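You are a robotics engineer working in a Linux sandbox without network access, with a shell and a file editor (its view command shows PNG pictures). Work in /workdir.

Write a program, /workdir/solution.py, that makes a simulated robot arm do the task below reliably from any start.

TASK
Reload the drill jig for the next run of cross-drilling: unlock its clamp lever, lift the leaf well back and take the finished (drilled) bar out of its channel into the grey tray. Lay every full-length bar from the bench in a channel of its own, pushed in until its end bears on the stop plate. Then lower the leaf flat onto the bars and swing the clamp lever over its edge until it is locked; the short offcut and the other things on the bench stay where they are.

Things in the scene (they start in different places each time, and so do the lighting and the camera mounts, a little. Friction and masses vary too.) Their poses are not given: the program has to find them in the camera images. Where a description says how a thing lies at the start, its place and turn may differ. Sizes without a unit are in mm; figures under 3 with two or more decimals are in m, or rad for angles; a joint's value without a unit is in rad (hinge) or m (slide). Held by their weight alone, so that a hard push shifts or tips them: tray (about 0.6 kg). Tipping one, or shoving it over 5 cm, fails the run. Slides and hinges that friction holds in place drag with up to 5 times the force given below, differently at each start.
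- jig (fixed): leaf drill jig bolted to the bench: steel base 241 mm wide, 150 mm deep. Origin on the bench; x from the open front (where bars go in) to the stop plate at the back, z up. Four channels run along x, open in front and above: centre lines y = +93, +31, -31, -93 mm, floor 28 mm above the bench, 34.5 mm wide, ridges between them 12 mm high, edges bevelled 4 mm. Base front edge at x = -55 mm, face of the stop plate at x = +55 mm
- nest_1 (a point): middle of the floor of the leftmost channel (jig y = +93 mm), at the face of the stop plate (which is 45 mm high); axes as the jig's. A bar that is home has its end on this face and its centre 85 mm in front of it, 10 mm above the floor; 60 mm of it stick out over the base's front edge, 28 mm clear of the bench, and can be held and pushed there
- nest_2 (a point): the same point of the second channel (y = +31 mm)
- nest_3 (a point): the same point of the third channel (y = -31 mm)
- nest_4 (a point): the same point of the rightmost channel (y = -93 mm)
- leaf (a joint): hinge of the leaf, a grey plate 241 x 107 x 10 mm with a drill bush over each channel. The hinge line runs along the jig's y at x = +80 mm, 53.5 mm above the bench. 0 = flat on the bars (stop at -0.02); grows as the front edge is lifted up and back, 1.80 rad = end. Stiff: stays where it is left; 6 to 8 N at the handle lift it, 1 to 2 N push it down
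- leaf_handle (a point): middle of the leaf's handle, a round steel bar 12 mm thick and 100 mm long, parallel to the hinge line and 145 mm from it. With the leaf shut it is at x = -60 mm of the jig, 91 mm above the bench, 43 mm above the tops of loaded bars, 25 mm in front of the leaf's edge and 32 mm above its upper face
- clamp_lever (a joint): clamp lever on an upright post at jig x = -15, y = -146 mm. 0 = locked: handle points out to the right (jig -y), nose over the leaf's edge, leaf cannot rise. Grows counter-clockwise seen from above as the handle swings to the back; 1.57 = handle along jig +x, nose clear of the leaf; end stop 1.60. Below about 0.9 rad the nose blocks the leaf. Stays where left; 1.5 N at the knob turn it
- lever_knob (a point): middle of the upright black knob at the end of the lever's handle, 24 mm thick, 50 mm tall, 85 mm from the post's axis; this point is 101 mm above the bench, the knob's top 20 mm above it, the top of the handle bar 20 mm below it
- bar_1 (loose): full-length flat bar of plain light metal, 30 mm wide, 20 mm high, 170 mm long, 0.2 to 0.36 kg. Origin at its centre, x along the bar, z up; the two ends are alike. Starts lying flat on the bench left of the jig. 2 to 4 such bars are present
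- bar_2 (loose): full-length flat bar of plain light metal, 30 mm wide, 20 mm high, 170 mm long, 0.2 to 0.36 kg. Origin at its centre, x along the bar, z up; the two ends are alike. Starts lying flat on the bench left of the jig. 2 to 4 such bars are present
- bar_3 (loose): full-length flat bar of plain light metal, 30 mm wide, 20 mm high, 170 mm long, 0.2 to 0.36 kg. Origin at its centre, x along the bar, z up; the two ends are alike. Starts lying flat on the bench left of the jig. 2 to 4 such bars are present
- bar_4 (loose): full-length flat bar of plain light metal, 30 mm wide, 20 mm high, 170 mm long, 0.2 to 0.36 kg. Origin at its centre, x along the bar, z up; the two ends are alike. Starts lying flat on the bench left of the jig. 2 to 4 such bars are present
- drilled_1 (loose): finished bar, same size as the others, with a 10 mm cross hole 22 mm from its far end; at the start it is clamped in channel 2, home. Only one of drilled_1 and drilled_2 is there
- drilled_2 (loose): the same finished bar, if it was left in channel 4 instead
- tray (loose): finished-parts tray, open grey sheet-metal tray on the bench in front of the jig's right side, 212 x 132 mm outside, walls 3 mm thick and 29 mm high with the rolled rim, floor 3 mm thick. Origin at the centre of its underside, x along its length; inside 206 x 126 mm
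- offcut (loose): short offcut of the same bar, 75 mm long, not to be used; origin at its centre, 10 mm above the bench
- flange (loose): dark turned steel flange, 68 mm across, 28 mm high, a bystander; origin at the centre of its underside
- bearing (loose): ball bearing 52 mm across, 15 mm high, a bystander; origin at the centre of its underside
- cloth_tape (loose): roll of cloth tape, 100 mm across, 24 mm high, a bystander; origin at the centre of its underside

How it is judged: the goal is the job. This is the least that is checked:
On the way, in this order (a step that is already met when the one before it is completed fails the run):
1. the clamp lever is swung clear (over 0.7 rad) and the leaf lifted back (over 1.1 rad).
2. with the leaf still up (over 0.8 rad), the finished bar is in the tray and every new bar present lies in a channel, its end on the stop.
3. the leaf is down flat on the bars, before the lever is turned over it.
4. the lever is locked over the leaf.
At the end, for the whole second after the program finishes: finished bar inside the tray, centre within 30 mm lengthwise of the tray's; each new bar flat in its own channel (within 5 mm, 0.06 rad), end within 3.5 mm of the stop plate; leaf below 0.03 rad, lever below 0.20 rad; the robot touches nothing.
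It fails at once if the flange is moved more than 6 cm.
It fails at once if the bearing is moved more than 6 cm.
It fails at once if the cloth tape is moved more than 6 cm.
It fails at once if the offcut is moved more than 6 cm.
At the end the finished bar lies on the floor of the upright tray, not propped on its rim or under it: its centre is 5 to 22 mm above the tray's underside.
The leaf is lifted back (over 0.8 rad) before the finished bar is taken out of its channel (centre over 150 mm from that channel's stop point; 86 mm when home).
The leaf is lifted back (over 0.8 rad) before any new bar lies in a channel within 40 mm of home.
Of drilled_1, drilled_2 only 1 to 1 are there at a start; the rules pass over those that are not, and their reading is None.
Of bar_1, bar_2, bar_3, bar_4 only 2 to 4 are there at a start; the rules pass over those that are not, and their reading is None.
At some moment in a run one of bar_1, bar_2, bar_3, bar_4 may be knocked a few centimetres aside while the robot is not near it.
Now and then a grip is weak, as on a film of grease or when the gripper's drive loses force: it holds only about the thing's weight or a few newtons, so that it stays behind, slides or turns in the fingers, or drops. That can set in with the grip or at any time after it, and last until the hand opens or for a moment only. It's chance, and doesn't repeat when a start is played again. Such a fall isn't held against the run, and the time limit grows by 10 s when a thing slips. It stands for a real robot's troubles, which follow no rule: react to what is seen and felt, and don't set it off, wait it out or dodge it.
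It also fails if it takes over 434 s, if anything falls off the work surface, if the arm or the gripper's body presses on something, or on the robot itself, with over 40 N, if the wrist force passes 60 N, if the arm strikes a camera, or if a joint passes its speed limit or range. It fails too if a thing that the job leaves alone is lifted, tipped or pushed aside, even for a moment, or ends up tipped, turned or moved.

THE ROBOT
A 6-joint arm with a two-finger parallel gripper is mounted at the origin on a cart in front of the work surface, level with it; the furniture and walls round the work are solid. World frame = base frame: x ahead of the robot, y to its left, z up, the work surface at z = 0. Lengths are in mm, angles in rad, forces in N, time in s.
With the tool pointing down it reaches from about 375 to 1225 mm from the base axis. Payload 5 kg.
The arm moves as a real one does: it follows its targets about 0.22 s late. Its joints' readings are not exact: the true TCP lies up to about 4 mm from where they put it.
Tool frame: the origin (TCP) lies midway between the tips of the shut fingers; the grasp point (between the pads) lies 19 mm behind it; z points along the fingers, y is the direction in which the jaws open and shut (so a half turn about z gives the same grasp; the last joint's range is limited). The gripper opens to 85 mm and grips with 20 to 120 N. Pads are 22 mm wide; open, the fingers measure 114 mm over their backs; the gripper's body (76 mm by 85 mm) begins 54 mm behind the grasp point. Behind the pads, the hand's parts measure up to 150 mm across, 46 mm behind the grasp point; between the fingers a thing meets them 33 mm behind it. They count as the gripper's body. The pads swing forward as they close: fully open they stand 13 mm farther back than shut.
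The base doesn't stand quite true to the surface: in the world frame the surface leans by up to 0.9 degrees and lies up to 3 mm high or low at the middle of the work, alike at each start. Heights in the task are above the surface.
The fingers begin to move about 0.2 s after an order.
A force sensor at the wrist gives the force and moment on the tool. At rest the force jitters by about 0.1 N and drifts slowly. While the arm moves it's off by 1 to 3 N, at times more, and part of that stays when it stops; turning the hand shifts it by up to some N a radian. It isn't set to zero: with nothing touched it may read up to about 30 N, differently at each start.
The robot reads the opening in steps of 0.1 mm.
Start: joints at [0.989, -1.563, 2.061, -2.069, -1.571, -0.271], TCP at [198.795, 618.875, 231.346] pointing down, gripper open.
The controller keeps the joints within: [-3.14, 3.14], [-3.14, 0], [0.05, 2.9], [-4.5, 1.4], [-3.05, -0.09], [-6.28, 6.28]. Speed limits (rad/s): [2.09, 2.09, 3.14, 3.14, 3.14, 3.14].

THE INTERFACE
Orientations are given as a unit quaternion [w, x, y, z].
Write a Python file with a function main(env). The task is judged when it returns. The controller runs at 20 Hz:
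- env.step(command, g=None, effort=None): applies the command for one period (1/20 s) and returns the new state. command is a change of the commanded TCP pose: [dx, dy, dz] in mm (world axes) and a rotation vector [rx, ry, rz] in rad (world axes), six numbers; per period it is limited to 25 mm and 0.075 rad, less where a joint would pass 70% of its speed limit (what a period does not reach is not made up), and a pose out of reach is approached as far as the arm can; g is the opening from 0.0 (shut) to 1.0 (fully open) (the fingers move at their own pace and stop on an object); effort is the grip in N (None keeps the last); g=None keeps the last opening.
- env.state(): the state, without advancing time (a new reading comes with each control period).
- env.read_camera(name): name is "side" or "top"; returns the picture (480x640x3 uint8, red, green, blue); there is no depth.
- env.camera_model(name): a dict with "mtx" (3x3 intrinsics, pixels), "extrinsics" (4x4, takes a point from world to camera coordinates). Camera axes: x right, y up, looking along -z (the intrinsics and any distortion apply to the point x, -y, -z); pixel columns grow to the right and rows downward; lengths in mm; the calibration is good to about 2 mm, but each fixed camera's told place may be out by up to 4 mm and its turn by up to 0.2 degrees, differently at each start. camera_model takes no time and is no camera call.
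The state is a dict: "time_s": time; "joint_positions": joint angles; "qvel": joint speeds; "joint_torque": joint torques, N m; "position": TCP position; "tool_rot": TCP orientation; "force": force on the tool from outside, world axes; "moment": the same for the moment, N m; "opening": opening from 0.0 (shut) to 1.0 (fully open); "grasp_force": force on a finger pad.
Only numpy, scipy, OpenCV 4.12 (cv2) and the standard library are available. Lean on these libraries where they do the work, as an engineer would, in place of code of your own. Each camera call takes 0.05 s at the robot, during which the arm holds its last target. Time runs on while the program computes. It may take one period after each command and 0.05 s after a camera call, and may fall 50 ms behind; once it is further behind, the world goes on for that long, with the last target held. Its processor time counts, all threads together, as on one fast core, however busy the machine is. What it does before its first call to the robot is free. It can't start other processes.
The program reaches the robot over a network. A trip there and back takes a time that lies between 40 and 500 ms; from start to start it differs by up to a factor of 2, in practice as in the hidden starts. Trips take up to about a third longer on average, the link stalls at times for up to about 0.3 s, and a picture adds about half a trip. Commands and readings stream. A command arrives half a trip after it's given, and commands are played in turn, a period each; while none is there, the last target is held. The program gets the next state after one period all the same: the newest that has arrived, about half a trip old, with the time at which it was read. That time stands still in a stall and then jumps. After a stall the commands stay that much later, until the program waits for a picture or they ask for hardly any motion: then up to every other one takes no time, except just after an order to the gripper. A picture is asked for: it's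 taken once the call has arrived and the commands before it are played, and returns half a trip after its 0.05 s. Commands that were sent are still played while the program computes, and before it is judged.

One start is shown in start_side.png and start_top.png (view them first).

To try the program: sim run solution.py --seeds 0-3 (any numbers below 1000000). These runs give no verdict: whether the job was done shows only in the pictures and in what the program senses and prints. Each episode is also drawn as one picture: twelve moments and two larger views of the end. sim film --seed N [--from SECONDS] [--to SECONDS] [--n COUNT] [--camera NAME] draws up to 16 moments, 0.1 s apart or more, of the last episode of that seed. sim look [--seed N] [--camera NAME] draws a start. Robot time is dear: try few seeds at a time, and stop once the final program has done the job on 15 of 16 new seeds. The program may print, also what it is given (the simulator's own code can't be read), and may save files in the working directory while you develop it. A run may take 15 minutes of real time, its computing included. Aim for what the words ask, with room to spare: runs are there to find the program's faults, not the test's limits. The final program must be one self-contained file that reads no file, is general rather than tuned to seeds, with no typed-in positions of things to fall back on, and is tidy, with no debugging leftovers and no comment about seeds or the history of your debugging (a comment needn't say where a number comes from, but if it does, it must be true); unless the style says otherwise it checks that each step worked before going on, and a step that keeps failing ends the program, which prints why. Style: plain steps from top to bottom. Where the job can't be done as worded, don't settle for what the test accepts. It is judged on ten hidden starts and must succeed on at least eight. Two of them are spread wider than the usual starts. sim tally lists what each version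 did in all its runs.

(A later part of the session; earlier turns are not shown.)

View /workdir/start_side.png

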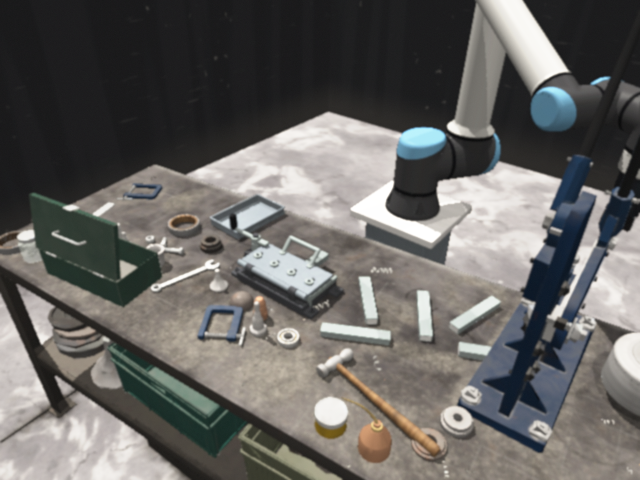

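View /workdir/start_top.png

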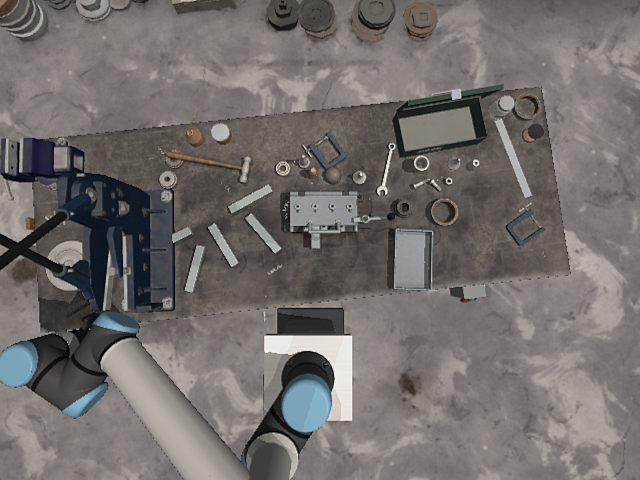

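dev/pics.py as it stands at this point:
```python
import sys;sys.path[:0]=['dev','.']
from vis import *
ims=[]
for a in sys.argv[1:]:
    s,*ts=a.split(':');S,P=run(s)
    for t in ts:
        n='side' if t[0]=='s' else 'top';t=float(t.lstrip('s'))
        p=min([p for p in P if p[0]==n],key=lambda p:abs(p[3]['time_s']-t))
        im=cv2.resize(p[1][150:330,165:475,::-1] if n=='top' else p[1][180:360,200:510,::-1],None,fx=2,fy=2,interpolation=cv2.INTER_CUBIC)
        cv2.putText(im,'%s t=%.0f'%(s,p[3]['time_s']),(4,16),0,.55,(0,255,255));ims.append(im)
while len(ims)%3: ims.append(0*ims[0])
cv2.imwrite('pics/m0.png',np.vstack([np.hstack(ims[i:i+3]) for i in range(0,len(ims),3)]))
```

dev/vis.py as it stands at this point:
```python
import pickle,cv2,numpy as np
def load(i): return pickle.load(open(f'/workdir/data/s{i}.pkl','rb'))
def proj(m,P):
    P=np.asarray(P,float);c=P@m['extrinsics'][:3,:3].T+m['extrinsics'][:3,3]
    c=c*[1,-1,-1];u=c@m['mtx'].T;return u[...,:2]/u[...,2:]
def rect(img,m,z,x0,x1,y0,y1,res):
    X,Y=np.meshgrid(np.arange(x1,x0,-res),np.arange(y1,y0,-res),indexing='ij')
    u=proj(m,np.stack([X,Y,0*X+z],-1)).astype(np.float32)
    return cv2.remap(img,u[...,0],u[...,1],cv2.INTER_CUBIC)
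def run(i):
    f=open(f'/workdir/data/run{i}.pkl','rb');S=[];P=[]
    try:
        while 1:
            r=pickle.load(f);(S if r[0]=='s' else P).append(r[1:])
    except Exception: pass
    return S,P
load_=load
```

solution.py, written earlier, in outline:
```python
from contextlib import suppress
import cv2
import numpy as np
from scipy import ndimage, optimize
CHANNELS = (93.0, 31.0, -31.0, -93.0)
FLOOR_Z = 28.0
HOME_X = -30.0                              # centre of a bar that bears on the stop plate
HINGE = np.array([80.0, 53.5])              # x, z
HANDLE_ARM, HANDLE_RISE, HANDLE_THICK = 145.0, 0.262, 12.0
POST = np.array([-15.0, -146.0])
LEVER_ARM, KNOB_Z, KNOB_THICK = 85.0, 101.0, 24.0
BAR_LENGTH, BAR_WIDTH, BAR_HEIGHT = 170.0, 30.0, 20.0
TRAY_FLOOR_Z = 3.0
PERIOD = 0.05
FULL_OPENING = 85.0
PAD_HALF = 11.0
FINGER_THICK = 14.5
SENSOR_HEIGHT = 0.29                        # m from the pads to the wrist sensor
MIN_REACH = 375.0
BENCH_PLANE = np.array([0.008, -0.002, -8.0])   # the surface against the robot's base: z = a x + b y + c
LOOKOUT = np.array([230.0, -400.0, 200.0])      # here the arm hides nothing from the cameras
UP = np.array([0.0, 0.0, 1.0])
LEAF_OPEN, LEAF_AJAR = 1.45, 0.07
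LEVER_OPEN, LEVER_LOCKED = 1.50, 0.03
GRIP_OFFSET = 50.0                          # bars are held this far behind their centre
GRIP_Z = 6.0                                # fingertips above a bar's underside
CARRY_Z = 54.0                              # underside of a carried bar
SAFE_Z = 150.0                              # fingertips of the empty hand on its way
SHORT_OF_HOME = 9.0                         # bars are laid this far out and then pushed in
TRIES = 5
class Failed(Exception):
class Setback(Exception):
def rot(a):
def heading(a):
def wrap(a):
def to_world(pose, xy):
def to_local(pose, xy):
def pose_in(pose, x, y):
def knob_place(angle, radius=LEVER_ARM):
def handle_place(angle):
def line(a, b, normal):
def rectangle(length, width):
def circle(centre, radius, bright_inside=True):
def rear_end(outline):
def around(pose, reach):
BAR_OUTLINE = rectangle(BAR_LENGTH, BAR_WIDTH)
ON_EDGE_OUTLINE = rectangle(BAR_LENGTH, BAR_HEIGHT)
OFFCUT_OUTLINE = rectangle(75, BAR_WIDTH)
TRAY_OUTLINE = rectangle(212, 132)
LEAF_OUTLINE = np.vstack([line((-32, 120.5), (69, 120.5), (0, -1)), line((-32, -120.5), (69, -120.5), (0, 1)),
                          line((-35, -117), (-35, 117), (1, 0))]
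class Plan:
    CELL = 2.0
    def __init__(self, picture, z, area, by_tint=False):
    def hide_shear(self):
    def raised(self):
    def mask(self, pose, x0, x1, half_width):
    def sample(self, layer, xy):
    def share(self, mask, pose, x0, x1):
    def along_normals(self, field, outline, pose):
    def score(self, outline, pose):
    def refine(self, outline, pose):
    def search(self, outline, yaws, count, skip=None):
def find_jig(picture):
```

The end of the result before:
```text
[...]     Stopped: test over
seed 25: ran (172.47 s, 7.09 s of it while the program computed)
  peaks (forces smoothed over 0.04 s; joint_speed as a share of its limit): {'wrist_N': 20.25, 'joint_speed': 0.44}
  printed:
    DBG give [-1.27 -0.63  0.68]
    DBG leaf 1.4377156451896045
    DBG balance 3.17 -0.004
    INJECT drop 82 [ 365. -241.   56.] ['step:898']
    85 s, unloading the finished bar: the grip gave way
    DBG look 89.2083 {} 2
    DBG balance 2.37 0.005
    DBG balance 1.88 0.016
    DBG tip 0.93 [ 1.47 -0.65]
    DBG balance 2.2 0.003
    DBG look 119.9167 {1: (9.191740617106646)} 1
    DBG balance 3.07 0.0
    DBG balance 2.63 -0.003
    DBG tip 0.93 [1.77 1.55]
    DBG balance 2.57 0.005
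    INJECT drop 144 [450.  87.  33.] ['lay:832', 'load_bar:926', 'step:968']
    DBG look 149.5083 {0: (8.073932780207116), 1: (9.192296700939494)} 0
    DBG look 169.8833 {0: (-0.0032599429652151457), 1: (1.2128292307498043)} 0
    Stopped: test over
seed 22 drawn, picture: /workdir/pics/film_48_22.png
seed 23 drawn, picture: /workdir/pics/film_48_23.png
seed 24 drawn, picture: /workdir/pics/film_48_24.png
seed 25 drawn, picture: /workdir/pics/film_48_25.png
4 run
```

```bash
cd /workdir && cat dev/show.py; python3 dev/show.py 22 219.5 224 2; python3 dev/show.py 22 59.5 66 3
```

```bash
cd /workdir && python3 dev/show.py 24 137 143 2; python3 dev/pics.py 22:113:172:197 23:86:146:171 25:89 24:145
```

```text
import sys;sys.path[:0]=['dev','.']
from vis import *
np.set_printoptions(precision=1,suppress=True,linewidth=220)
S,P=run(sys.argv[1]);t0,t1,k=float(sys.argv[2]),float(sys.argv[3]),int(sys.argv[4])
for st,c,kw,r in [x for x in S if t0<=x[3]['time_s']<=t1][::k]:
    print('%.2f'%r['time_s'],'>'.join([x for x in st[1:-1] if x[:4] not in ('retr','step','relo')][-3:]),c[:3],r['position'],'F',r['force'],'M',' '.join('%.2f'%m for m in r['moment']),'o %.1f g %.0f'%(r['opening']*85,r['grasp_force']))
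219.51 carry:788>move:530>follow:511 [387.5 -94.3  56. ] [374.7 -84.9  55.6] F [ -2.2  -5.9 -13.5] M -0.44 0.46 -0.07 o 27.7 g 79
219.58 carry:788>move:530>follow:511 [401.  -94.   56.1] [373.8 -87.9  55.6] F [ -2.   -5.4 -13.2] M -0.43 0.45 -0.09 o 27.7 g 79
219.73 carry:788>move:530>follow:511 [416.7 -93.6  56.3] [372.5 -92.1  55.6] F [ -2.1  -5.5 -13.6] M -0.44 0.46 -0.07 o 27.7 g 79
219.75 carry:788>move:530>follow:511 [433.3 -93.2  56.5] [372.5 -92.4  55.6] F [ -1.7  -5.4 -13.2] M -0.43 0.47 -0.07 o 27.7 g 79
219.75 carry:788>move:530>follow:511 [449.1 -92.9  56.7] [372.5 -92.4  55.6] F [ -1.7  -5.4 -13.2] M -0.43 0.47 -0.07 o 27.7 g 79
219.96 carry:788>move:530>follow:511 [462.5 -92.6  56.8] [375.7 -93.9  55.6] F [ -3.   -5.6 -13. ] M -0.41 0.57 -0.06 o 27.7 g 79
220.08 carry:788>move:530>follow:511 [472.2 -92.4  57. ] [384.6 -94.1  55.8] F [ -1.9  -5.2 -12.3] M -0.38 0.49 -0.07 o 27.7 g 79
220.22 carry:788>move:530>follow:511 [477.3 -92.2  57. ] [395.8 -94.   56. ] F [ -2.5  -6.  -13.2] M -0.40 0.55 -0.07 o 27.7 g 79
220.29 move:530>follow:514>settle:497 [478.  -92.2  57. ] [401.6 -93.8  56. ] F [ -3.1  -6.2 -13.5] M -0.40 0.59 -0.07 o 27.7 g 79
220.41 move:530>follow:514>settle:497 [478.  -92.2  57. ] [416.  -93.7  56.4] F [-2.2 -6.6 -9.3] M -0.39 0.33 -0.06 o 32.4 g 0
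220.51 move:530>follow:514>settle:497 [478.  -92.2  57. ] [430.8 -93.7  56.8] F [-3.1 -7.  -9.5] M -0.40 0.30 -0.07 o 33.7 g 0
220.61 move:530>follow:514>settle:497 [478.  -92.2  57. ] [445.3 -93.4  57. ] F [ -2.   -6.8 -10.3] M -0.38 0.26 -0.07 o 33.7 g 0
220.72 move:530>follow:514>settle:497 [478.  -92.2  57. ] [459.  -93.   57.1] F [ -3.4  -5.7 -10.1] M -0.39 0.24 -0.06 o 33.7 g 0
220.81 move:530>follow:514>settle:497 [478.  -92.2  57. ] [467.7 -92.8  57.1] F [ -2.1  -6.3 -10.1] M -0.39 0.20 -0.07 o 33.7 g 0
220.91 move:530>follow:514>settle:497 [478.  -92.2  57. ] [473.4 -92.5  57.1] F [ -2.   -5.4 -10.1] M -0.39 0.22 -0.07 o 33.7 g 0
221.01 move:530>follow:514>settle:497 [478.  -92.2  57. ] [476.1 -92.4  57.1] F [-1.7 -5.4 -9.7] M -0.39 0.25 -0.07 o 33.7 g 0
221.13 move:530>follow:514>settle:497 [478.  -92.2  57. ] [477.4 -92.3  57.1] F [-6.3 -5.8 -3.5] M -0.41 1.33 -0.05 o 28.1 g 19
221.21 settle:498>check:490>wait:478 [476.8 -92.3  59. ] [477.7 -92.4  57.1] F [-6.2 -5.6 -3.4] M -0.39 1.37 -0.06 o 28.1 g 19
221.33 settle:498>check:490>wait:478 [476.8 -92.3  59. ] [477.9 -92.4  57.2] F [-6.1 -5.4 -3. ] M -0.39 1.42 -0.06 o 28.1 g 19
221.39 settle:498>check:490>wait:478 [476.8 -92.3  59. ] [478.  -92.4  57.2] F [-6.3 -5.5 -3. ] M -0.39 1.43 -0.06 o 28.1 g 19
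221.49 settle:498>check:490>wait:478 [476.8 -92.3  59. ] [478.  -92.4  57.2] F [-6.3 -5.5 -2.9] M -0.39 1.43 -0.06 o 28.1 g 20
221.54 settle:498>check:490>wait:478 [476.8 -92.3  59. ] [478.  -92.4  57.2] F [-6.4 -5.4 -2.8] M -0.40 1.43 -0.06 o 28.1 g 20
221.73 settle:498>check:490>wait:478 [476.8 -92.3  59. ] [477.2 -92.2  57.9] F [ -2.2  -5.5 -12.9] M -0.41 0.32 -0.07 o 27.7 g 20
221.81 settle:498>check:490>wait:478 [476.8 -92.3  59. ] [476.9 -92.2  58.3] F [ -2.2  -5.6 -12.4] M -0.39 0.30 -0.07 o 27.7 g 20
221.94 settle:498>check:490>wait:478 [476.8 -92.3  59. ] [476.7 -92.2  58.7] F [ -2.1  -5.4 -12.8] M -0.40 0.30 -0.07 o 27.7 g 20
222.02 settle:498>check:490>wait:478 [476.8 -92.3  59. ] [476.6 -92.2  58.7] F [ -2.1  -5.4 -13. ] M -0.41 0.29 -0.07 o 27.7 g 20
222.12 settle:498>check:490>wait:478 [476.8 -92.3  59. ] [476.6 -92.2  58.8] F [ -2.2  -5.4 -12.9] M -0.40 0.30 -0.06 o 27.7 g 20
222.23 __exit__:764>let_go:845>wait:478 [476.8 -92.3  59. ] [476.6 -92.2  58.8] F [ -2.2  -5.5 -12.9] M -0.40 0.30 -0.07 o 27.7 g 20
222.32 __exit__:764>let_go:845>wait:478 [476.8 -92.3  59. ] [476.6 -92.2  58.8] F [ -2.1  -5.5 -12.9] M -0.40 0.29 -0.06 o 27.7 g 20
222.39 __exit__:764>let_go:845>wait:478 [476.8 -92.3  59. ] [476.6 -92.2  58.8] F [ -2.   -5.3 -12.9] M -0.41 0.29 -0.07 o 27.7 g 20
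222.49 __exit__:764>let_go:845>wait:478 [476.8 -92.3  59. ] [476.6 -92.2  58.8] F [ -2.2  -5.4 -12.7] M -0.41 0.30 -0.06 o 27.7 g 20
222.55 __exit__:764>let_go:845>wait:478 [476.8 -92.3  59. ] [476.6 -92.2  58.8] F [ -2.1  -5.5 -12.7] M -0.41 0.29 -0.07 o 27.7 g 20
222.74 __exit__:764>let_go:845>wait:478 [476.8 -92.3  59. ] [476.6 -92.2  58.8] F [ -2.2  -5.4 -12.7] M -0.40 0.29 -0.07 o 27.7 g 20
222.84 let_go:849>move:530>follow:511 [476.8 -92.3  58.9] [476.6 -92.2  58.8] F [ -2.3  -5.4 -12.8] M -0.40 0.30 -0.07 o 27.7 g 20
222.91 let_go:849>move:530>follow:511 [476.8 -92.3  58.2] [476.6 -92.2  58.8] F [ -2.3  -5.3 -12.8] M -0.40 0.30 -0.06 o 27.7 g 20
223.00 let_go:849>move:530>follow:511 [476.8 -92.3  56.8] [476.6 -92.2  58.8] F [ -2.2  -5.5 -12.9] M -0.41 0.29 -0.07 o 27.7 g 20
223.09 let_go:849>move:530>follow:511 [476.8 -92.3  54.8] [476.6 -92.2  58.8] F [ -2.2  -5.3 -12.8] M -0.41 0.30 -0.07 o 27.7 g 20
223.23 let_go:849>move:530>follow:511 [476.8 -92.3  52.6] [476.6 -92.2  58.8] F [ -2.1  -5.3 -12.8] M -0.41 0.30 -0.07 o 27.7 g 20
223.33 let_go:849>move:530>follow:511 [476.8 -92.3  50.2] [476.6 -92.2  58.6] F [ -2.2  -5.4 -12.7] M -0.39 0.29 -0.07 o 27.7 g 20
223.43 let_go:849>move:530>follow:511 [476.8 -92.3  47.9] [476.6 -92.2  58. ] F [ -2.   -5.4 -12.7] M -0.39 0.29 -0.08 o 27.7 g 20
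59.51 set_leaf:1061>set_leaf:732>swing_leaf:691 [518.6 -60.6 100.2] [512.1 -60.4  87.6] F [ -2.7  -7.9 -24. ] M -0.70 1.01 -0.08 o 10.6 g 43
59.65 set_leaf:1061>set_leaf:732>swing_leaf:691 [520.4 -60.6 103.6] [513.2 -60.3  90.1] F [ -3.2  -8.  -22.5] M -0.67 1.29 -0.08 o 10.6 g 43
59.83 set_leaf:1061>set_leaf:732>swing_leaf:691 [522.3 -60.6 107.1] [514.6 -60.3  93.4] F [ -4.3  -7.7 -21.8] M -0.62 1.66 -0.07 o 10.6 g 43
59.92 set_leaf:1061>set_leaf:732>swing_leaf:691 [524.4 -60.6 110.7] [515.5 -60.3  95.2] F [ -6.1  -7.1 -21.4] M -0.54 1.96 -0.08 o 10.6 g 43
60.08 set_leaf:1061>set_leaf:732>swing_leaf:691 [526.8 -60.5 114.4] [517.  -60.2  98.5] F [ -7.6  -7.4 -21.6] M -0.53 2.27 -0.07 o 10.6 g 42
60.26 set_leaf:1061>set_leaf:732>swing_leaf:691 [529.3 -60.5 118.3] [520.1 -60.6 103.2] F [ -3.7  -5.5 -11.7] M 0.10 1.03 -0.16 o 16.5 g 2
60.37 set_leaf:1061>set_leaf:732>swing_leaf:691 [532.  -60.5 122.2] [520.7 -60.3 105.1] F [ -8.7  -7.7 -16.7] M -0.48 2.29 -0.12 o 16.6 g 4
60.58 set_leaf:1061>set_leaf:732>swing_leaf:691 [535.  -60.4 126.1] [523.3 -60.3 109.9] F [-12.9  -7.  -14.2] M -0.45 3.45 -0.12 o 16.6 g 6
60.73 set_leaf:1061>set_leaf:732>swing_leaf:691 [537.8 -60.4 129.7] [525.6 -60.2 113.7] F [-17.   -7.3 -11.5] M -0.42 4.49 -0.12 o 16.6 g 8
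60.83 set_leaf:1061>set_leaf:732>swing_leaf:691 [539.8 -60.3 132.2] [527.  -60.2 116. ] F [-19.4  -7.  -10.4] M -0.39 5.17 -0.12 o 16.6 g 9
60.93 set_leaf:1061>set_leaf:732>swing_leaf:691 [541.5 -60.3 134.2] [528.8 -60.1 118.8] F [-22.2  -7.2  -7.4] M -0.36 6.03 -0.11 o 16.6 g 10
61.17 set_leaf:1061>set_leaf:732>swing_leaf:691 [541.9 -60.3 134.9] [532.5 -60.  124.7] F [-44.3  -7.    8.6] M -0.34 12.15 -0.09 o 14.9 g 21
61.29 set_leaf:732>swing_leaf:692>check:489 [531.8 -60.1 127.1] [534.5 -60.  127.4] F [-46.1  -6.2  11.4] M -0.11 12.92 -0.08 o 14.9 g 22
61.44 swing_leaf:692>check:490>wait:478 [531.8 -60.1 127.1] [536.7 -60.  130.2] F [-48.4  -5.9  14.3] M 0.11 13.47 -0.10 o 14.9 g 23
61.58 swing_leaf:692>check:490>wait:478 [531.8 -60.1 127.1] [538.2 -59.9 132.1] F [-48.5  -4.6  16.1] M 0.33 13.61 -0.11 o 14.9 g 24
61.78 swing_leaf:692>check:490>wait:478 [531.8 -60.1 127.1] [538.4 -60.1 132.8] F [-39.    0.8  27.3] M 1.74 11.05 -0.16 o 14.3 g 19
61.92 swing_leaf:692>check:490>wait:478 [531.8 -60.1 127.1] [533.9 -60.1 129.5] F [-25.3  -3.8  13.9] M 0.50 6.95 -0.12 o 11.3 g 19
62.08 swing_leaf:692>check:490>wait:478 [531.8 -60.1 127.1] [532.5 -60.2 128. ] F [-11.5  -3.8   3.2] M 0.50 3.11 -0.13 o 11.3 g 19
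62.21 swing_leaf:692>check:490>wait:478 [531.8 -60.1 127.1] [532.2 -60.2 127.6] F [-8.4 -3.6  0.9] M 0.51 2.19 -0.13 o 11.2 g 19
62.38 set_leaf:732>felt_leaf_angle:704>wait:478 [531.8 -60.1 127.1] [532.  -60.2 127.5] F [-7.2 -3.6  0.2] M 0.51 1.89 -0.12 o 11.2 g 19
62.52 set_leaf:732>felt_leaf_angle:704>wait:478 [531.8 -60.1 127.1] [532.  -60.2 127.4] F [-7.3 -3.6 -0. ] M 0.51 1.84 -0.13 o 11.2 g 19
62.64 set_leaf:732>felt_leaf_angle:704>wait:478 [531.8 -60.1 127.1] [532.  -60.2 127.4] F [-7.1 -3.7 -0.1] M 0.51 1.82 -0.13 o 11.2 g 19
62.82 set_leaf:732>felt_leaf_angle:704>wait:478 [531.8 -60.1 127.1] [532.  -60.2 127.4] F [-7.1 -3.7 -0.1] M 0.50 1.82 -0.13 o 11.2 g 19
62.93 set_leaf:1061>set_leaf:732>fingers:562 [531.8 -60.1 127.1] [532.  -60.2 127.4] F [-7.1 -3.8 -0. ] M 0.50 1.81 -0.12 o 11.2 g 19
63.10 set_leaf:1061>set_leaf:732>fingers:565 [531.8 -60.1 127.1] [532.  -60.2 127.4] F [-7.1 -3.8 -0.1] M 0.51 1.82 -0.12 o 11.2 g 19
63.27 set_leaf:1061>set_leaf:732>fingers:565 [531.8 -60.1 127.1] [532.  -60.2 127.4] F [-9.2 -3.6  1.5] M 0.50 2.38 -0.11 o 10.3 g 47
63.42 set_leaf:1061>set_leaf:732>fingers:565 [531.8 -60.1 127.1] [532.  -60.2 127.4] F [-8.9 -3.8  1.2] M 0.50 2.27 -0.11 o 10.3 g 46
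63.58 set_leaf:1061>set_leaf:732>fingers:565 [531.8 -60.1 127.1] [531.8 -60.1 127.1] F [ -2.   -4.8 -10.1] M 0.13 0.33 -0.19 o 28.6 g 0
63.73 rise:534>move:530>follow:511 [531.8 -60.1 128.8] [531.8 -60.1 127.1] F [ -2.   -4.9 -10.4] M 0.13 0.33 -0.18 o 36.0 g 0
63.85 rise:534>move:530>follow:511 [531.8 -60.1 149.6] [531.8 -60.1 127.1] F [ -2.1  -4.9 -10.2] M 0.13 0.33 -0.18 o 36.0 g 0
64.03 rise:534>move:530>follow:511 [531.8 -60.1 170.4] [531.8 -60.1 127.1] F [ -2.1  -5.  -10.1] M 0.12 0.33 -0.18 o 36.0 g 0
64.13 move:530>follow:514>settle:497 [531.8 -60.1 172.1] [531.8 -60.  127.3] F [ -1.9  -5.1 -10.5] M 0.13 0.33 -0.18 o 36.0 g 0
64.31 move:530>follow:514>settle:497 [531.8 -60.1 172.1] [531.7 -60.  136.6] F [ -1.1  -5.8 -11.2] M 0.12 0.32 -0.18 o 36.0 g 0
64.47 move:530>follow:514>settle:497 [531.8 -60.1 172.1] [532.1 -60.2 155.6] F [-1.5 -4.6 -8.8] M 0.12 0.31 -0.17 o 36.0 g 0
64.57 move:530>follow:514>settle:497 [531.8 -60.1 172.1] [532.2 -60.2 164.6] F [-1.3 -4.7 -9.3] M 0.12 0.32 -0.18 o 36.0 g 0
64.73 move:530>follow:514>settle:497 [531.8 -60.1 172.1] [532.  -60.1 170.4] F [-1.2 -5.5 -9.5] M 0.12 0.32 -0.18 o 36.0 g 0
64.92 set_leaf:1061>set_leaf:732>fingers:562 [531.8 -60.1 172.1] [531.9 -60.1 171.8] F [ -1.6  -5.1 -10.3] M 0.13 0.33 -0.18 o 36.0 g 0
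65.03 travel:585>move:530>follow:511 [532. -60. 168.] [531.9 -60.1 172. ] F [ -1.9  -5.2 -10.4] M 0.12 0.33 -0.19 o 36.0 g 0
65.22 set_leaf:732>move:530>follow:511 [532.  -60.  163.7] [531.8 -60.1 172.1] F [ -1.8  -5.3 -10.2] M 0.12 0.34 -0.18 o 36.0 g 0
65.38 set_leaf:732>move:530>follow:511 [532.  -60.  152.5] [531.8 -60.1 172.1] F [ -1.8  -5.1 -10.3] M 0.13 0.33 -0.18 o 36.0 g 0
65.53 set_leaf:732>move:530>follow:511 [532.  -60.  138.6] [531.9 -60.1 170.9] F [ -0.9  -5.3 -10.3] M 0.13 0.32 -0.18 o 48.0 g 0
65.68 set_leaf:732>move:530>follow:511 [532.  -60.  127.3] [532.  -60.  168.1] F [ -0.9  -5.4 -10.3] M 0.12 0.32 -0.18 o 48.0 g 0
65.81 set_leaf:732>move:530>follow:511 [532. -60. 123.] [532.1 -60.1 163.5] F [ -0.8  -4.7 -10.2] M 0.13 0.32 -0.17 o 48.0 g 0
65.96 move:530>follow:514>settle:497 [532. -60. 123.] [532.2 -60.1 153.5] F [-1.5 -4.7 -9.2] M 0.12 0.32 -0.19 o 48.0 g 0
```

```text
137.03 move:530>follow:514>settle:497 [585.7 294.5   1.9] [585.7 294.5  14.1] F [-2.3 -1.3  2. ] M -0.06 0.08 0.01 o 54.0 g 0
137.20 move:530>follow:514>settle:497 [585.7 294.5   1.9] [585.7 294.5   8.9] F [-1.4 -0.9  3.5] M -0.05 0.07 0.01 o 54.0 g 0
137.30 move:530>follow:514>settle:497 [585.7 294.5   1.9] [585.7 294.5   6.2] F [-0.3 -1.1  2.3] M -0.04 0.06 0.02 o 54.0 g 0
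137.41 move:530>follow:514>settle:497 [585.7 294.5   1.9] [585.7 294.5   4. ] F [-0.7 -1.1  2.8] M -0.05 0.08 0.01 o 54.0 g 0
137.47 move:530>follow:514>settle:497 [585.7 294.5   1.9] [585.7 294.5   3.2] F [-0.9 -1.1  2.7] M -0.05 0.07 0.01 o 54.0 g 0
137.55 move:530>follow:514>settle:497 [585.7 294.5   1.9] [585.7 294.5   2.5] F [-1.3 -1.1  2.4] M -0.04 0.07 0.01 o 54.0 g 0
137.71 take:777>resting_load:458>wait:478 [585.7 294.5   1.9] [585.7 294.5   2. ] F [-1.2 -0.8  2.4] M -0.05 0.07 0.01 o 54.0 g 0
137.78 take:777>resting_load:458>wait:478 [585.7 294.5   1.9] [585.7 294.5   1.9] F [-0.9 -0.8  2.4] M -0.05 0.07 0.01 o 54.0 g 0
137.88 take:777>resting_load:458>wait:478 [585.7 294.5   1.9] [585.7 294.5   1.9] F [-0.9 -1.   2.5] M -0.05 0.08 0.01 o 54.0 g 0
137.99 take:777>resting_load:458>wait:478 [585.7 294.5   1.9] [585.7 294.5   1.9] F [-1.  -0.8  2.5] M -0.05 0.07 0.01 o 54.0 g 0
138.10 take:780>grip:571>fingers:565 [585.7 294.5   1.9] [585.7 294.5   1.9] F [-1.1 -1.1  2.4] M -0.05 0.08 0.01 o 54.0 g 0
138.16 take:780>grip:571>fingers:565 [585.7 294.5   1.9] [585.7 294.5   1.9] F [-1.  -0.9  2.4] M -0.05 0.08 0.00 o 54.0 g 0
138.31 take:780>grip:571>fingers:565 [585.7 294.5   1.9] [585.7 294.5   1.9] F [-1.  -0.9  2.6] M -0.04 0.08 0.01 o 54.0 g 0
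138.41 take:780>grip:571>fingers:565 [585.7 294.5   1.9] [585.7 294.5   1.9] F [-1.  -0.9  2.5] M -0.05 0.08 0.01 o 54.0 g 0
138.50 take:780>grip:571>fingers:565 [585.7 294.5   1.9] [585.7 294.5   1.9] F [-1.1 -0.9  2.5] M -0.05 0.08 0.01 o 54.0 g 0
138.61 take:780>grip:571>fingers:565 [585.7 294.5   1.9] [585.7 294.5   1.9] F [-0.9 -1.   2.4] M -0.05 0.07 0.01 o 45.8 g 0
138.71 take:780>grip:571>fingers:565 [585.7 294.5   1.9] [585.7 294.5   1.9] F [-0.8 -0.7  2.4] M -0.01 0.07 0.00 o 30.9 g 0
138.81 take:780>grip:571>fingers:565 [585.7 294.5   1.9] [586.2 294.6   2.3] F [-0.1 -1.   8. ] M -0.04 -0.05 0.02 o 27.7 g 81
138.89 take:780>grip:571>fingers:565 [585.7 294.5   1.9] [586.2 294.6   2.3] F [-0.2 -1.   8.1] M -0.02 -0.05 0.03 o 27.7 g 81
138.98 take:780>grip:571>fingers:565 [585.7 294.5   1.9] [586.1 294.6   2.2] F [-0.  -1.   1.4] M -0.03 -0.10 0.01 o 29.0 g 38
139.08 take:780>grip:571>fingers:565 [585.7 294.5   1.9] [585.9 294.6   2. ] F [-0.  -0.9  3.8] M -0.05 -0.18 0.01 o 29.3 g 20
139.15 take:780>grip:571>fingers:565 [585.7 294.5   1.9] [585.9 294.6   2. ] F [-0.1 -0.9  4.1] M -0.07 -0.15 0.01 o 29.3 g 19
139.31 take:781>move:530>follow:511 [585.7 294.5   2.1] [585.9 294.6   2. ] F [-0.  -0.8  4.1] M -0.06 -0.15 0.00 o 29.3 g 19
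139.37 __exit__:764>let_go:845>wait:478 [585.7 294.5   2.1] [585.9 294.6   2. ] F [ 0.1 -0.8  3.9] M -0.06 -0.15 0.01 o 29.3 g 19
139.47 __exit__:764>let_go:845>wait:478 [585.7 294.5   2.1] [585.9 294.6   2. ] F [-0.1 -0.8  3.9] M -0.07 -0.15 0.00 o 29.3 g 19
139.58 __exit__:764>let_go:845>wait:478 [585.7 294.5   2.1] [585.9 294.6   2. ] F [-0.1 -1.   4. ] M -0.07 -0.15 0.00 o 29.3 g 19
139.69 __exit__:764>let_go:845>wait:478 [585.7 294.5   2.1] [585.9 294.6   2. ] F [ 0.3 -0.8  3.2] M -0.05 -0.20 0.01 o 29.3 g 19
139.73 __exit__:764>let_go:845>wait:478 [585.7 294.5   2.1] [585.9 294.6   2. ] F [-0.2 -1.2  3. ] M -0.06 -0.15 0.01 o 29.3 g 19
139.83 __exit__:764>let_go:845>wait:478 [585.7 294.5   2.1] [585.8 294.6   2.1] F [-0.1 -1.   2.2] M -0.06 -0.13 0.01 o 29.3 g 19
139.97 __exit__:764>let_go:850>fingers:565 [585.7 294.5   2.1] [585.7 294.5   2.1] F [-0.4 -1.1  1.9] M -0.06 -0.12 0.00 o 29.3 g 19
140.10 __exit__:764>let_go:850>fingers:565 [585.7 294.5   2.1] [585.7 294.5   2.1] F [-0.4 -1.   1.7] M -0.05 -0.11 0.00 o 29.3 g 19
140.11 __exit__:764>let_go:850>fingers:565 [585.7 294.5   2.1] [585.7 294.5   2.1] F [-0.5 -1.   1.8] M -0.06 -0.11 0.01 o 29.3 g 19
140.21 __exit__:764>let_go:850>fingers:565 [585.7 294.5   2.1] [585.7 294.5   2.1] F [-0.2 -1.   1.8] M -0.06 -0.11 0.00 o 29.3 g 19
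140.37 __exit__:764>let_go:850>fingers:565 [585.7 294.5   2.1] [585.8 294.6   2.2] F [-0.5 -1.   3.6] M -0.06 -0.04 0.00 o 28.8 g 43
140.47 __exit__:764>let_go:850>fingers:565 [585.7 294.5   2.1] [585.8 294.6   2.1] F [-0.9 -0.9  2.1] M -0.07 0.09 0.01 o 31.2 g 0
140.59 __exit__:764>let_go:850>fingers:565 [585.7 294.5   2.1] [585.7 294.5   2.1] F [-0.8 -1.   2.5] M -0.05 0.07 0.01 o 49.4 g 0
140.71 rise:534>move:530>follow:511 [585.7 294.5   3.7] [585.7 294.5   2.1] F [-0.9 -0.7  2.3] M -0.05 0.07 0.01 o 54.0 g 0
140.75 rise:534>move:530>follow:511 [585.7 294.5  16.2] [585.7 294.5   2.1] F [-0.9 -0.9  2.3] M -0.04 0.08 0.01 o 54.0 g 0
140.85 rise:534>move:530>follow:511 [585.7 294.5  39.1] [585.7 294.5   2.1] F [-0.8 -0.8  2.1] M -0.05 0.07 0.01 o 54.0 g 0
141.01 rise:534>move:530>follow:511 [585.7 294.5  68.3] [585.7 294.5   2.1] F [-0.9 -1.   2.4] M -0.04 0.07 0.01 o 54.0 g 0
141.11 rise:534>move:530>follow:511 [585.7 294.5  98.9] [585.6 294.5   2.3] F [-0.9 -0.8  1.8] M -0.04 0.06 0.01 o 54.0 g 0
141.18 rise:534>move:530>follow:511 [585.7 294.5 125.5] [585.5 294.5   4.1] F [-0.5 -0.2  1.1] M -0.04 0.07 0.00 o 54.0 g 0
141.28 rise:534>move:530>follow:511 [585.7 294.5 143.6] [585.4 294.4  12.2] F [-0.6  0.4  1.7] M -0.04 0.06 0.00 o 54.0 g 0
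141.37 rise:534>move:530>follow:511 [585.7 294.5 150. ] [585.6 294.5  25.3] F [-0.6 -0.6  0.4] M -0.05 0.07 0.01 o 54.0 g 0
141.47 travel:584>move:530>follow:511 [579.3 294.6 149.8] [586.  294.6  47.7] F [ 0.3 -0.2  1.2] M -0.05 0.07 0.01 o 54.0 g 0
141.53 travel:584>move:530>follow:511 [561.2 295.  149.1] [586.3 294.6  63. ] F [ 0.2 -0.8 -0.7] M -0.04 0.07 0.02 o 54.0 g 0
141.62 travel:584>move:530>follow:511 [534.5 295.4 148.2] [586.7 294.8  90.4] F [-1.2 -1.2  2.5] M -0.04 0.05 0.01 o 54.0 g 0
141.72 travel:584>move:530>follow:511 [503.9 296.  147.1] [586.8 294.8 115.2] F [-0.2 -0.1  2.6] M -0.05 0.06 0.02 o 54.0 g 0
141.89 travel:584>move:530>follow:511 [474.6 296.5 146. ] [585.8 294.8 140.5] F [-0.9 -0.5  4. ] M -0.05 -0.01 0.01 o 54.0 g 0
142.00 travel:584>move:530>follow:511 [451.7 296.9 145.2] [581.3 294.7 146.3] F [ 0.3 -1.3  2.9] M -0.05 -0.07 0.02 o 54.0 g 0
142.10 travel:584>move:530>follow:511 [439.1 297.2 144.7] [570.6 294.9 148.2] F [ 0.5 -1.3  4. ] M -0.05 -0.11 0.01 o 54.0 g 0
142.21 travel:585>move:530>follow:511 [437.4 296.9 144.7] [549.7 295.3 148.5] F [-0.7 -1.9  3.6] M -0.05 -0.05 0.02 o 54.0 g 0
142.28 travel:585>move:530>follow:511 [436.7 294.4 144.9] [530.9 295.8 148.2] F [-1.1 -2.   1.9] M -0.04 0.01 0.01 o 54.0 g 0
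142.38 travel:585>move:530>follow:511 [435.2 289.4 145.3] [505.9 296.4 147.6] F [-1.7 -2.3  2.8] M -0.04 0.11 0.03 o 54.0 g 0
142.47 travel:585>move:530>follow:511 [433.  281.9 145.9] [479.8 296.9 146.8] F [-1.1 -1.   2.3] M -0.03 0.19 0.01 o 54.0 g 0
142.58 travel:585>move:530>follow:511 [430.  272.  146.7] [457.9 297.2 145.8] F [-2.2 -1.5  2.2] M -0.02 0.27 0.01 o 54.0 g 0
142.69 travel:585>move:530>follow:511 [426.4 259.9 147.6] [445.7 297.  145.2] F [-2.7 -0.9  2.5] M -0.00 0.20 0.02 o 54.0 g 0
142.78 travel:585>move:530>follow:511 [422.1 245.4 148.8] [440.9 295.8 145.1] F [-1.  -0.6  1.3] M 0.02 0.12 0.01 o 54.0 g 0
142.91 travel:585>move:530>follow:511 [417.2 228.9 150.1] [437.1 291.8 145.2] F [-1.   0.6  1.6] M 0.03 0.08 0.02 o 54.0 g 0
142.99 travel:585>move:530>follow:511 [411.6 210.3 151.6] [435.1 287.2 145.5] F [ 0.3 -0.9  1.7] M 0.03 0.08 0.02 o 54.0 g 0
```

```bash
cd /workdir && cat > dev/t9.py <<'E'
import sys;sys.path[:0]=['dev','.']
from vis import *; from solution import *
np.set_printoptions(precision=1,suppress=True,linewidth=220)
for s in [2,3,4,5,6,7,12,13,14,15,16,17,18,19,22,23,24,25]:
    S,P=run(s);jig=find_jig([p for p in P if p[0]=='top'][0][1:3]);fw=np.r_[heading(jig[2]),0];lf=np.r_[heading(jig[2]+np.pi/2),0]
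    L=np.array([[-r['moment'][1]/.29,r['moment'][0]/.29,r['force'][2]] for *_,r in S])
    sw=np.array([any(x.startswith('swing_leaf') for x in st) for st,*_ in S]);gr=np.array([any(x.startswith('grip') for x in st) for st,*_ in S])
    lab,n=ndimage.label(sw)
    for k in range(1,n+1):
        I=np.where(lab==k)[0];j=I[0]-1
        while gr[j]: j-=1
        z=L[j-2:j+1].mean(0);p=np.array([S[i][3]['position'] for i in I]);F=(L[I]+L[I-1])/2-z
        x=to_local(jig,p[:,:2])[:,0]-80;zz=p[:,2]+3+14-53.5;o=(x[:,None]*fw+zz[:,None]*UP)/np.hypot(x,zz)[:,None]
        rad=(F*o).sum(1);lat=F@lf;tan=np.linalg.norm(F-rad[:,None]*o-lat[:,None]*lf,axis=1)
        print(s,'%.0f %.1fs'%(S[I[0]][3]['time_s'],len(I)/20),'rad',np.r_[rad.min(),rad.max()],'lat',np.r_[lat.min(),lat.max()],'tan %.0f'%tan.max(),'F %.0f'%np.linalg.norm(F,axis=1).max(),'op %.2f'%(85*np.ptp([S[i][3]['opening'] for i in I])),rad[::len(I)//10+1])
E
python3 dev/t9.py
```

View /workdir/pics/m0.png

```text
2 57 11.0s rad [-6.2 17.9] lat [-2.6  1.9] tan 14 F 22 op 0.11 [ 5.7 -5.5 -4.8  7.2 14.3  1.7 12.8  8.7  6.8  5.6]
3 61 11.7s rad [-7.5 20.5] lat [-2.7  0.5] tan 14 F 24 op 0.11 [ 5.6 -6.1 -5.9  6.8 17.1 -5.3  9.1  9.4  7.8  5.1]
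3 242 11.7s rad [-4.3 14.3] lat [-0.8  5.4] tan 12 F 18 op 0.00 [ 2.6 -4.1  0.4 13.7 14.1 11.9  6.2  1.  -1.3 -1.8]
4 61 11.8s rad [-8.4 20. ] lat [-0.8  1.8] tan 13 F 23 op 0.11 [ 3.8 -7.3 -6.3  7.9 15.4 -3.1 11.9  9.6  7.1  5.5]
4 197 11.4s rad [-4.  14.6] lat [-1.6  0.4] tan 12 F 18 op 0.00 [ 2.3 -3.7  0.4 12.  14.6 12.7  6.7  1.  -0.9 -2.1]
5 56 11.0s rad [-7.1 17.5] lat [-1.3  1.1] tan 14 F 21 op 0.11 [ 4.3 -7.  -4.8  6.4 14.   2.3 12.3  7.8  8.9  6.2]
5 184 11.3s rad [-3.8 13.6] lat [-0.6  2.2] tan 11 F 17 op 0.00 [ 3.  -3.7  1.2 12.  13.4 11.6  6.1  0.8 -0.7 -2. ]
6 55 10.4s rad [-8.3 14.8] lat [-2.6  0.4] tan 14 F 19 op 0.00 [ 1.7 -8.2 -5.9  3.6 14.2  5.6 11.   8.6  7.2  5.3]
6 257 11.1s rad [-4.  12.7] lat [-0.8  4. ] tan 12 F 17 op 0.00 [ 2.7 -4.   1.7 11.2 12.7 10.5  5.1 -0.4 -2.2 -2. ]
7 53 11.5s rad [-7.1 16.8] lat [-1.1  0.8] tan 14 F 21 op 0.11 [ 4.6 -6.7 -5.   8.7 10.6  6.4  9.6  7.6  5.8  5.4]
7 254 11.6s rad [-4.3 15.1] lat [-0.6  1.6] tan 13 F 19 op 0.00 [ 2.5 -3.6  2.6 13.7 14.7 11.7  6.3  1.1 -1.7 -2.1]
12 54 15.2s rad [-7.1 39.7] lat [-6.8  1.5] tan 11 F 41 op 6.01 [ 3.8 -0.  12.6 21.8  6.7 35.5  0.4 27.7 17.5 14.6]
12 75 5.7s rad [ 2.1 10.7] lat [-2.2  0.6] tan 13 F 15 op 6.01 [ 2.7  3.6  8.6  5.6  7.2  6.9 10.   8.6  7.5  6. ]
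12 217 10.6s rad [-3.7 14. ] lat [-0.5  3.3] tan 12 F 18 op 5.91 [ 2.7 -3.2  0.  13.3  2.7  5.9  6.9  1.9 -0.7 -0.9]
13 52 10.6s rad [-6.9 15.1] lat [-2.1  1.8] tan 14 F 19 op 0.11 [ 4.1 -6.9 -4.5  5.9 13.4  7.3  9.9  8.5  6.3  6.7]
13 183 11.2s rad [-4.4 13.6] lat [-1.   3.2] tan 12 F 17 op 0.00 [ 2.6 -4.4  1.5 11.9 13.3 11.8  5.8  1.1 -1.9 -2.2]
14 51 13.6s rad [-5.1 38.6] lat [-10.3   3.9] tan 12 F 40 op 5.91 [ 5.6  0.1 29.2  6.9 29.2  3.9 38.3  1.3 33.6  8.7]
14 70 6.8s rad [ 0.8 10.3] lat [-3.7  1. ] tan 12 F 14 op 0.00 [10.1  8.6  3.3  2.6  7.3  5.8  4.4  3.5  2.8  2.9]
15 54 12.4s rad [-7.1 20.4] lat [-1.8  0.9] tan 14 F 24 op 0.11 [ 4.6 -6.7 -4.5 11.  11.4 -2.6 13.9  8.9  9.3  5.3]
15 270 10.6s rad [-4.6 12.9] lat [-0.4  2.7] tan 12 F 18 op 5.91 [ 2.5 -4.2 -0.9 12.4  0.4  6.6  8.9  1.5 -0.7 -1.1]
16 55 10.9s rad [-6.3 14.4] lat [-1.9  1. ] tan 14 F 19 op 0.11 [ 4.8 -6.2 -4.8  2.  13.3  6.7 10.2  8.   8.3  7. ]
17 55 11.0s rad [-4.9 14.8] lat [-2.5  2.1] tan 12 F 19 op 0.11 [ 4.5 -4.7 -3.9  2.7 14.4  5.1  7.6  8.2  6.1  5.5]
18 52 11.7s rad [-8.4 16.5] lat [-1.7  0.3] tan 14 F 21 op 0.00 [ 2.6 -8.3 -5.4  4.1 16.5  3.5 11.4  9.8  8.6  5.6]
19 50 11.9s rad [-6.4 18.2] lat [-1.7  1.1] tan 14 F 21 op 0.11 [ 4.7 -6.3 -4.7  3.9 17.6  0.7  8.3 10.5  8.7  6.8]
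22 57 5.5s rad [-7.6 52. ] lat [-3.2  6.1] tan 14 F 53 op 6.01 [ 2.8 -0.1 -7.5 -6.5 -4.2 -0.3  3.1 28.1 51.1 11.2]
22 68 3.6s rad [-10.9  54.6] lat [-5.   5.8] tan 10 F 55 op 6.01 [ 7.3  7.3 -0.2 -9.7 -0.1  3.  30.  49.5 11.5 -7.4]
22 77 8.7s rad [-7.4 11.3] lat [-5.   3.6] tan 13 F 17 op 0.00 [ 0.8 -4.3 -4.6  6.3 11.3  8.1  5.6  6.4  2.8  2.9]
23 49 11.1s rad [-5.9 15. ] lat [-0.6  1.7] tan 13 F 18 op 6.01 [ 3.8 -5.5 -4.1  2.7 14.8  6.3 10.6 11.5  9.3  7.7]
24 55 12.1s rad [-5.2 23.9] lat [-3.9  1.3] tan 14 F 26 op 6.01 [ 6.7 -5.1 -2.7  5.8 11.3  2.2 15.6  9.2  8.4  7.8]
25 52 11.4s rad [-5.7 16.3] lat [-2.5  0.4] tan 14 F 20 op 0.11 [ 6.3 -5.6 -4.4  3.1 15.5  3.2  8.4  8.8  6.4  5.4]
```

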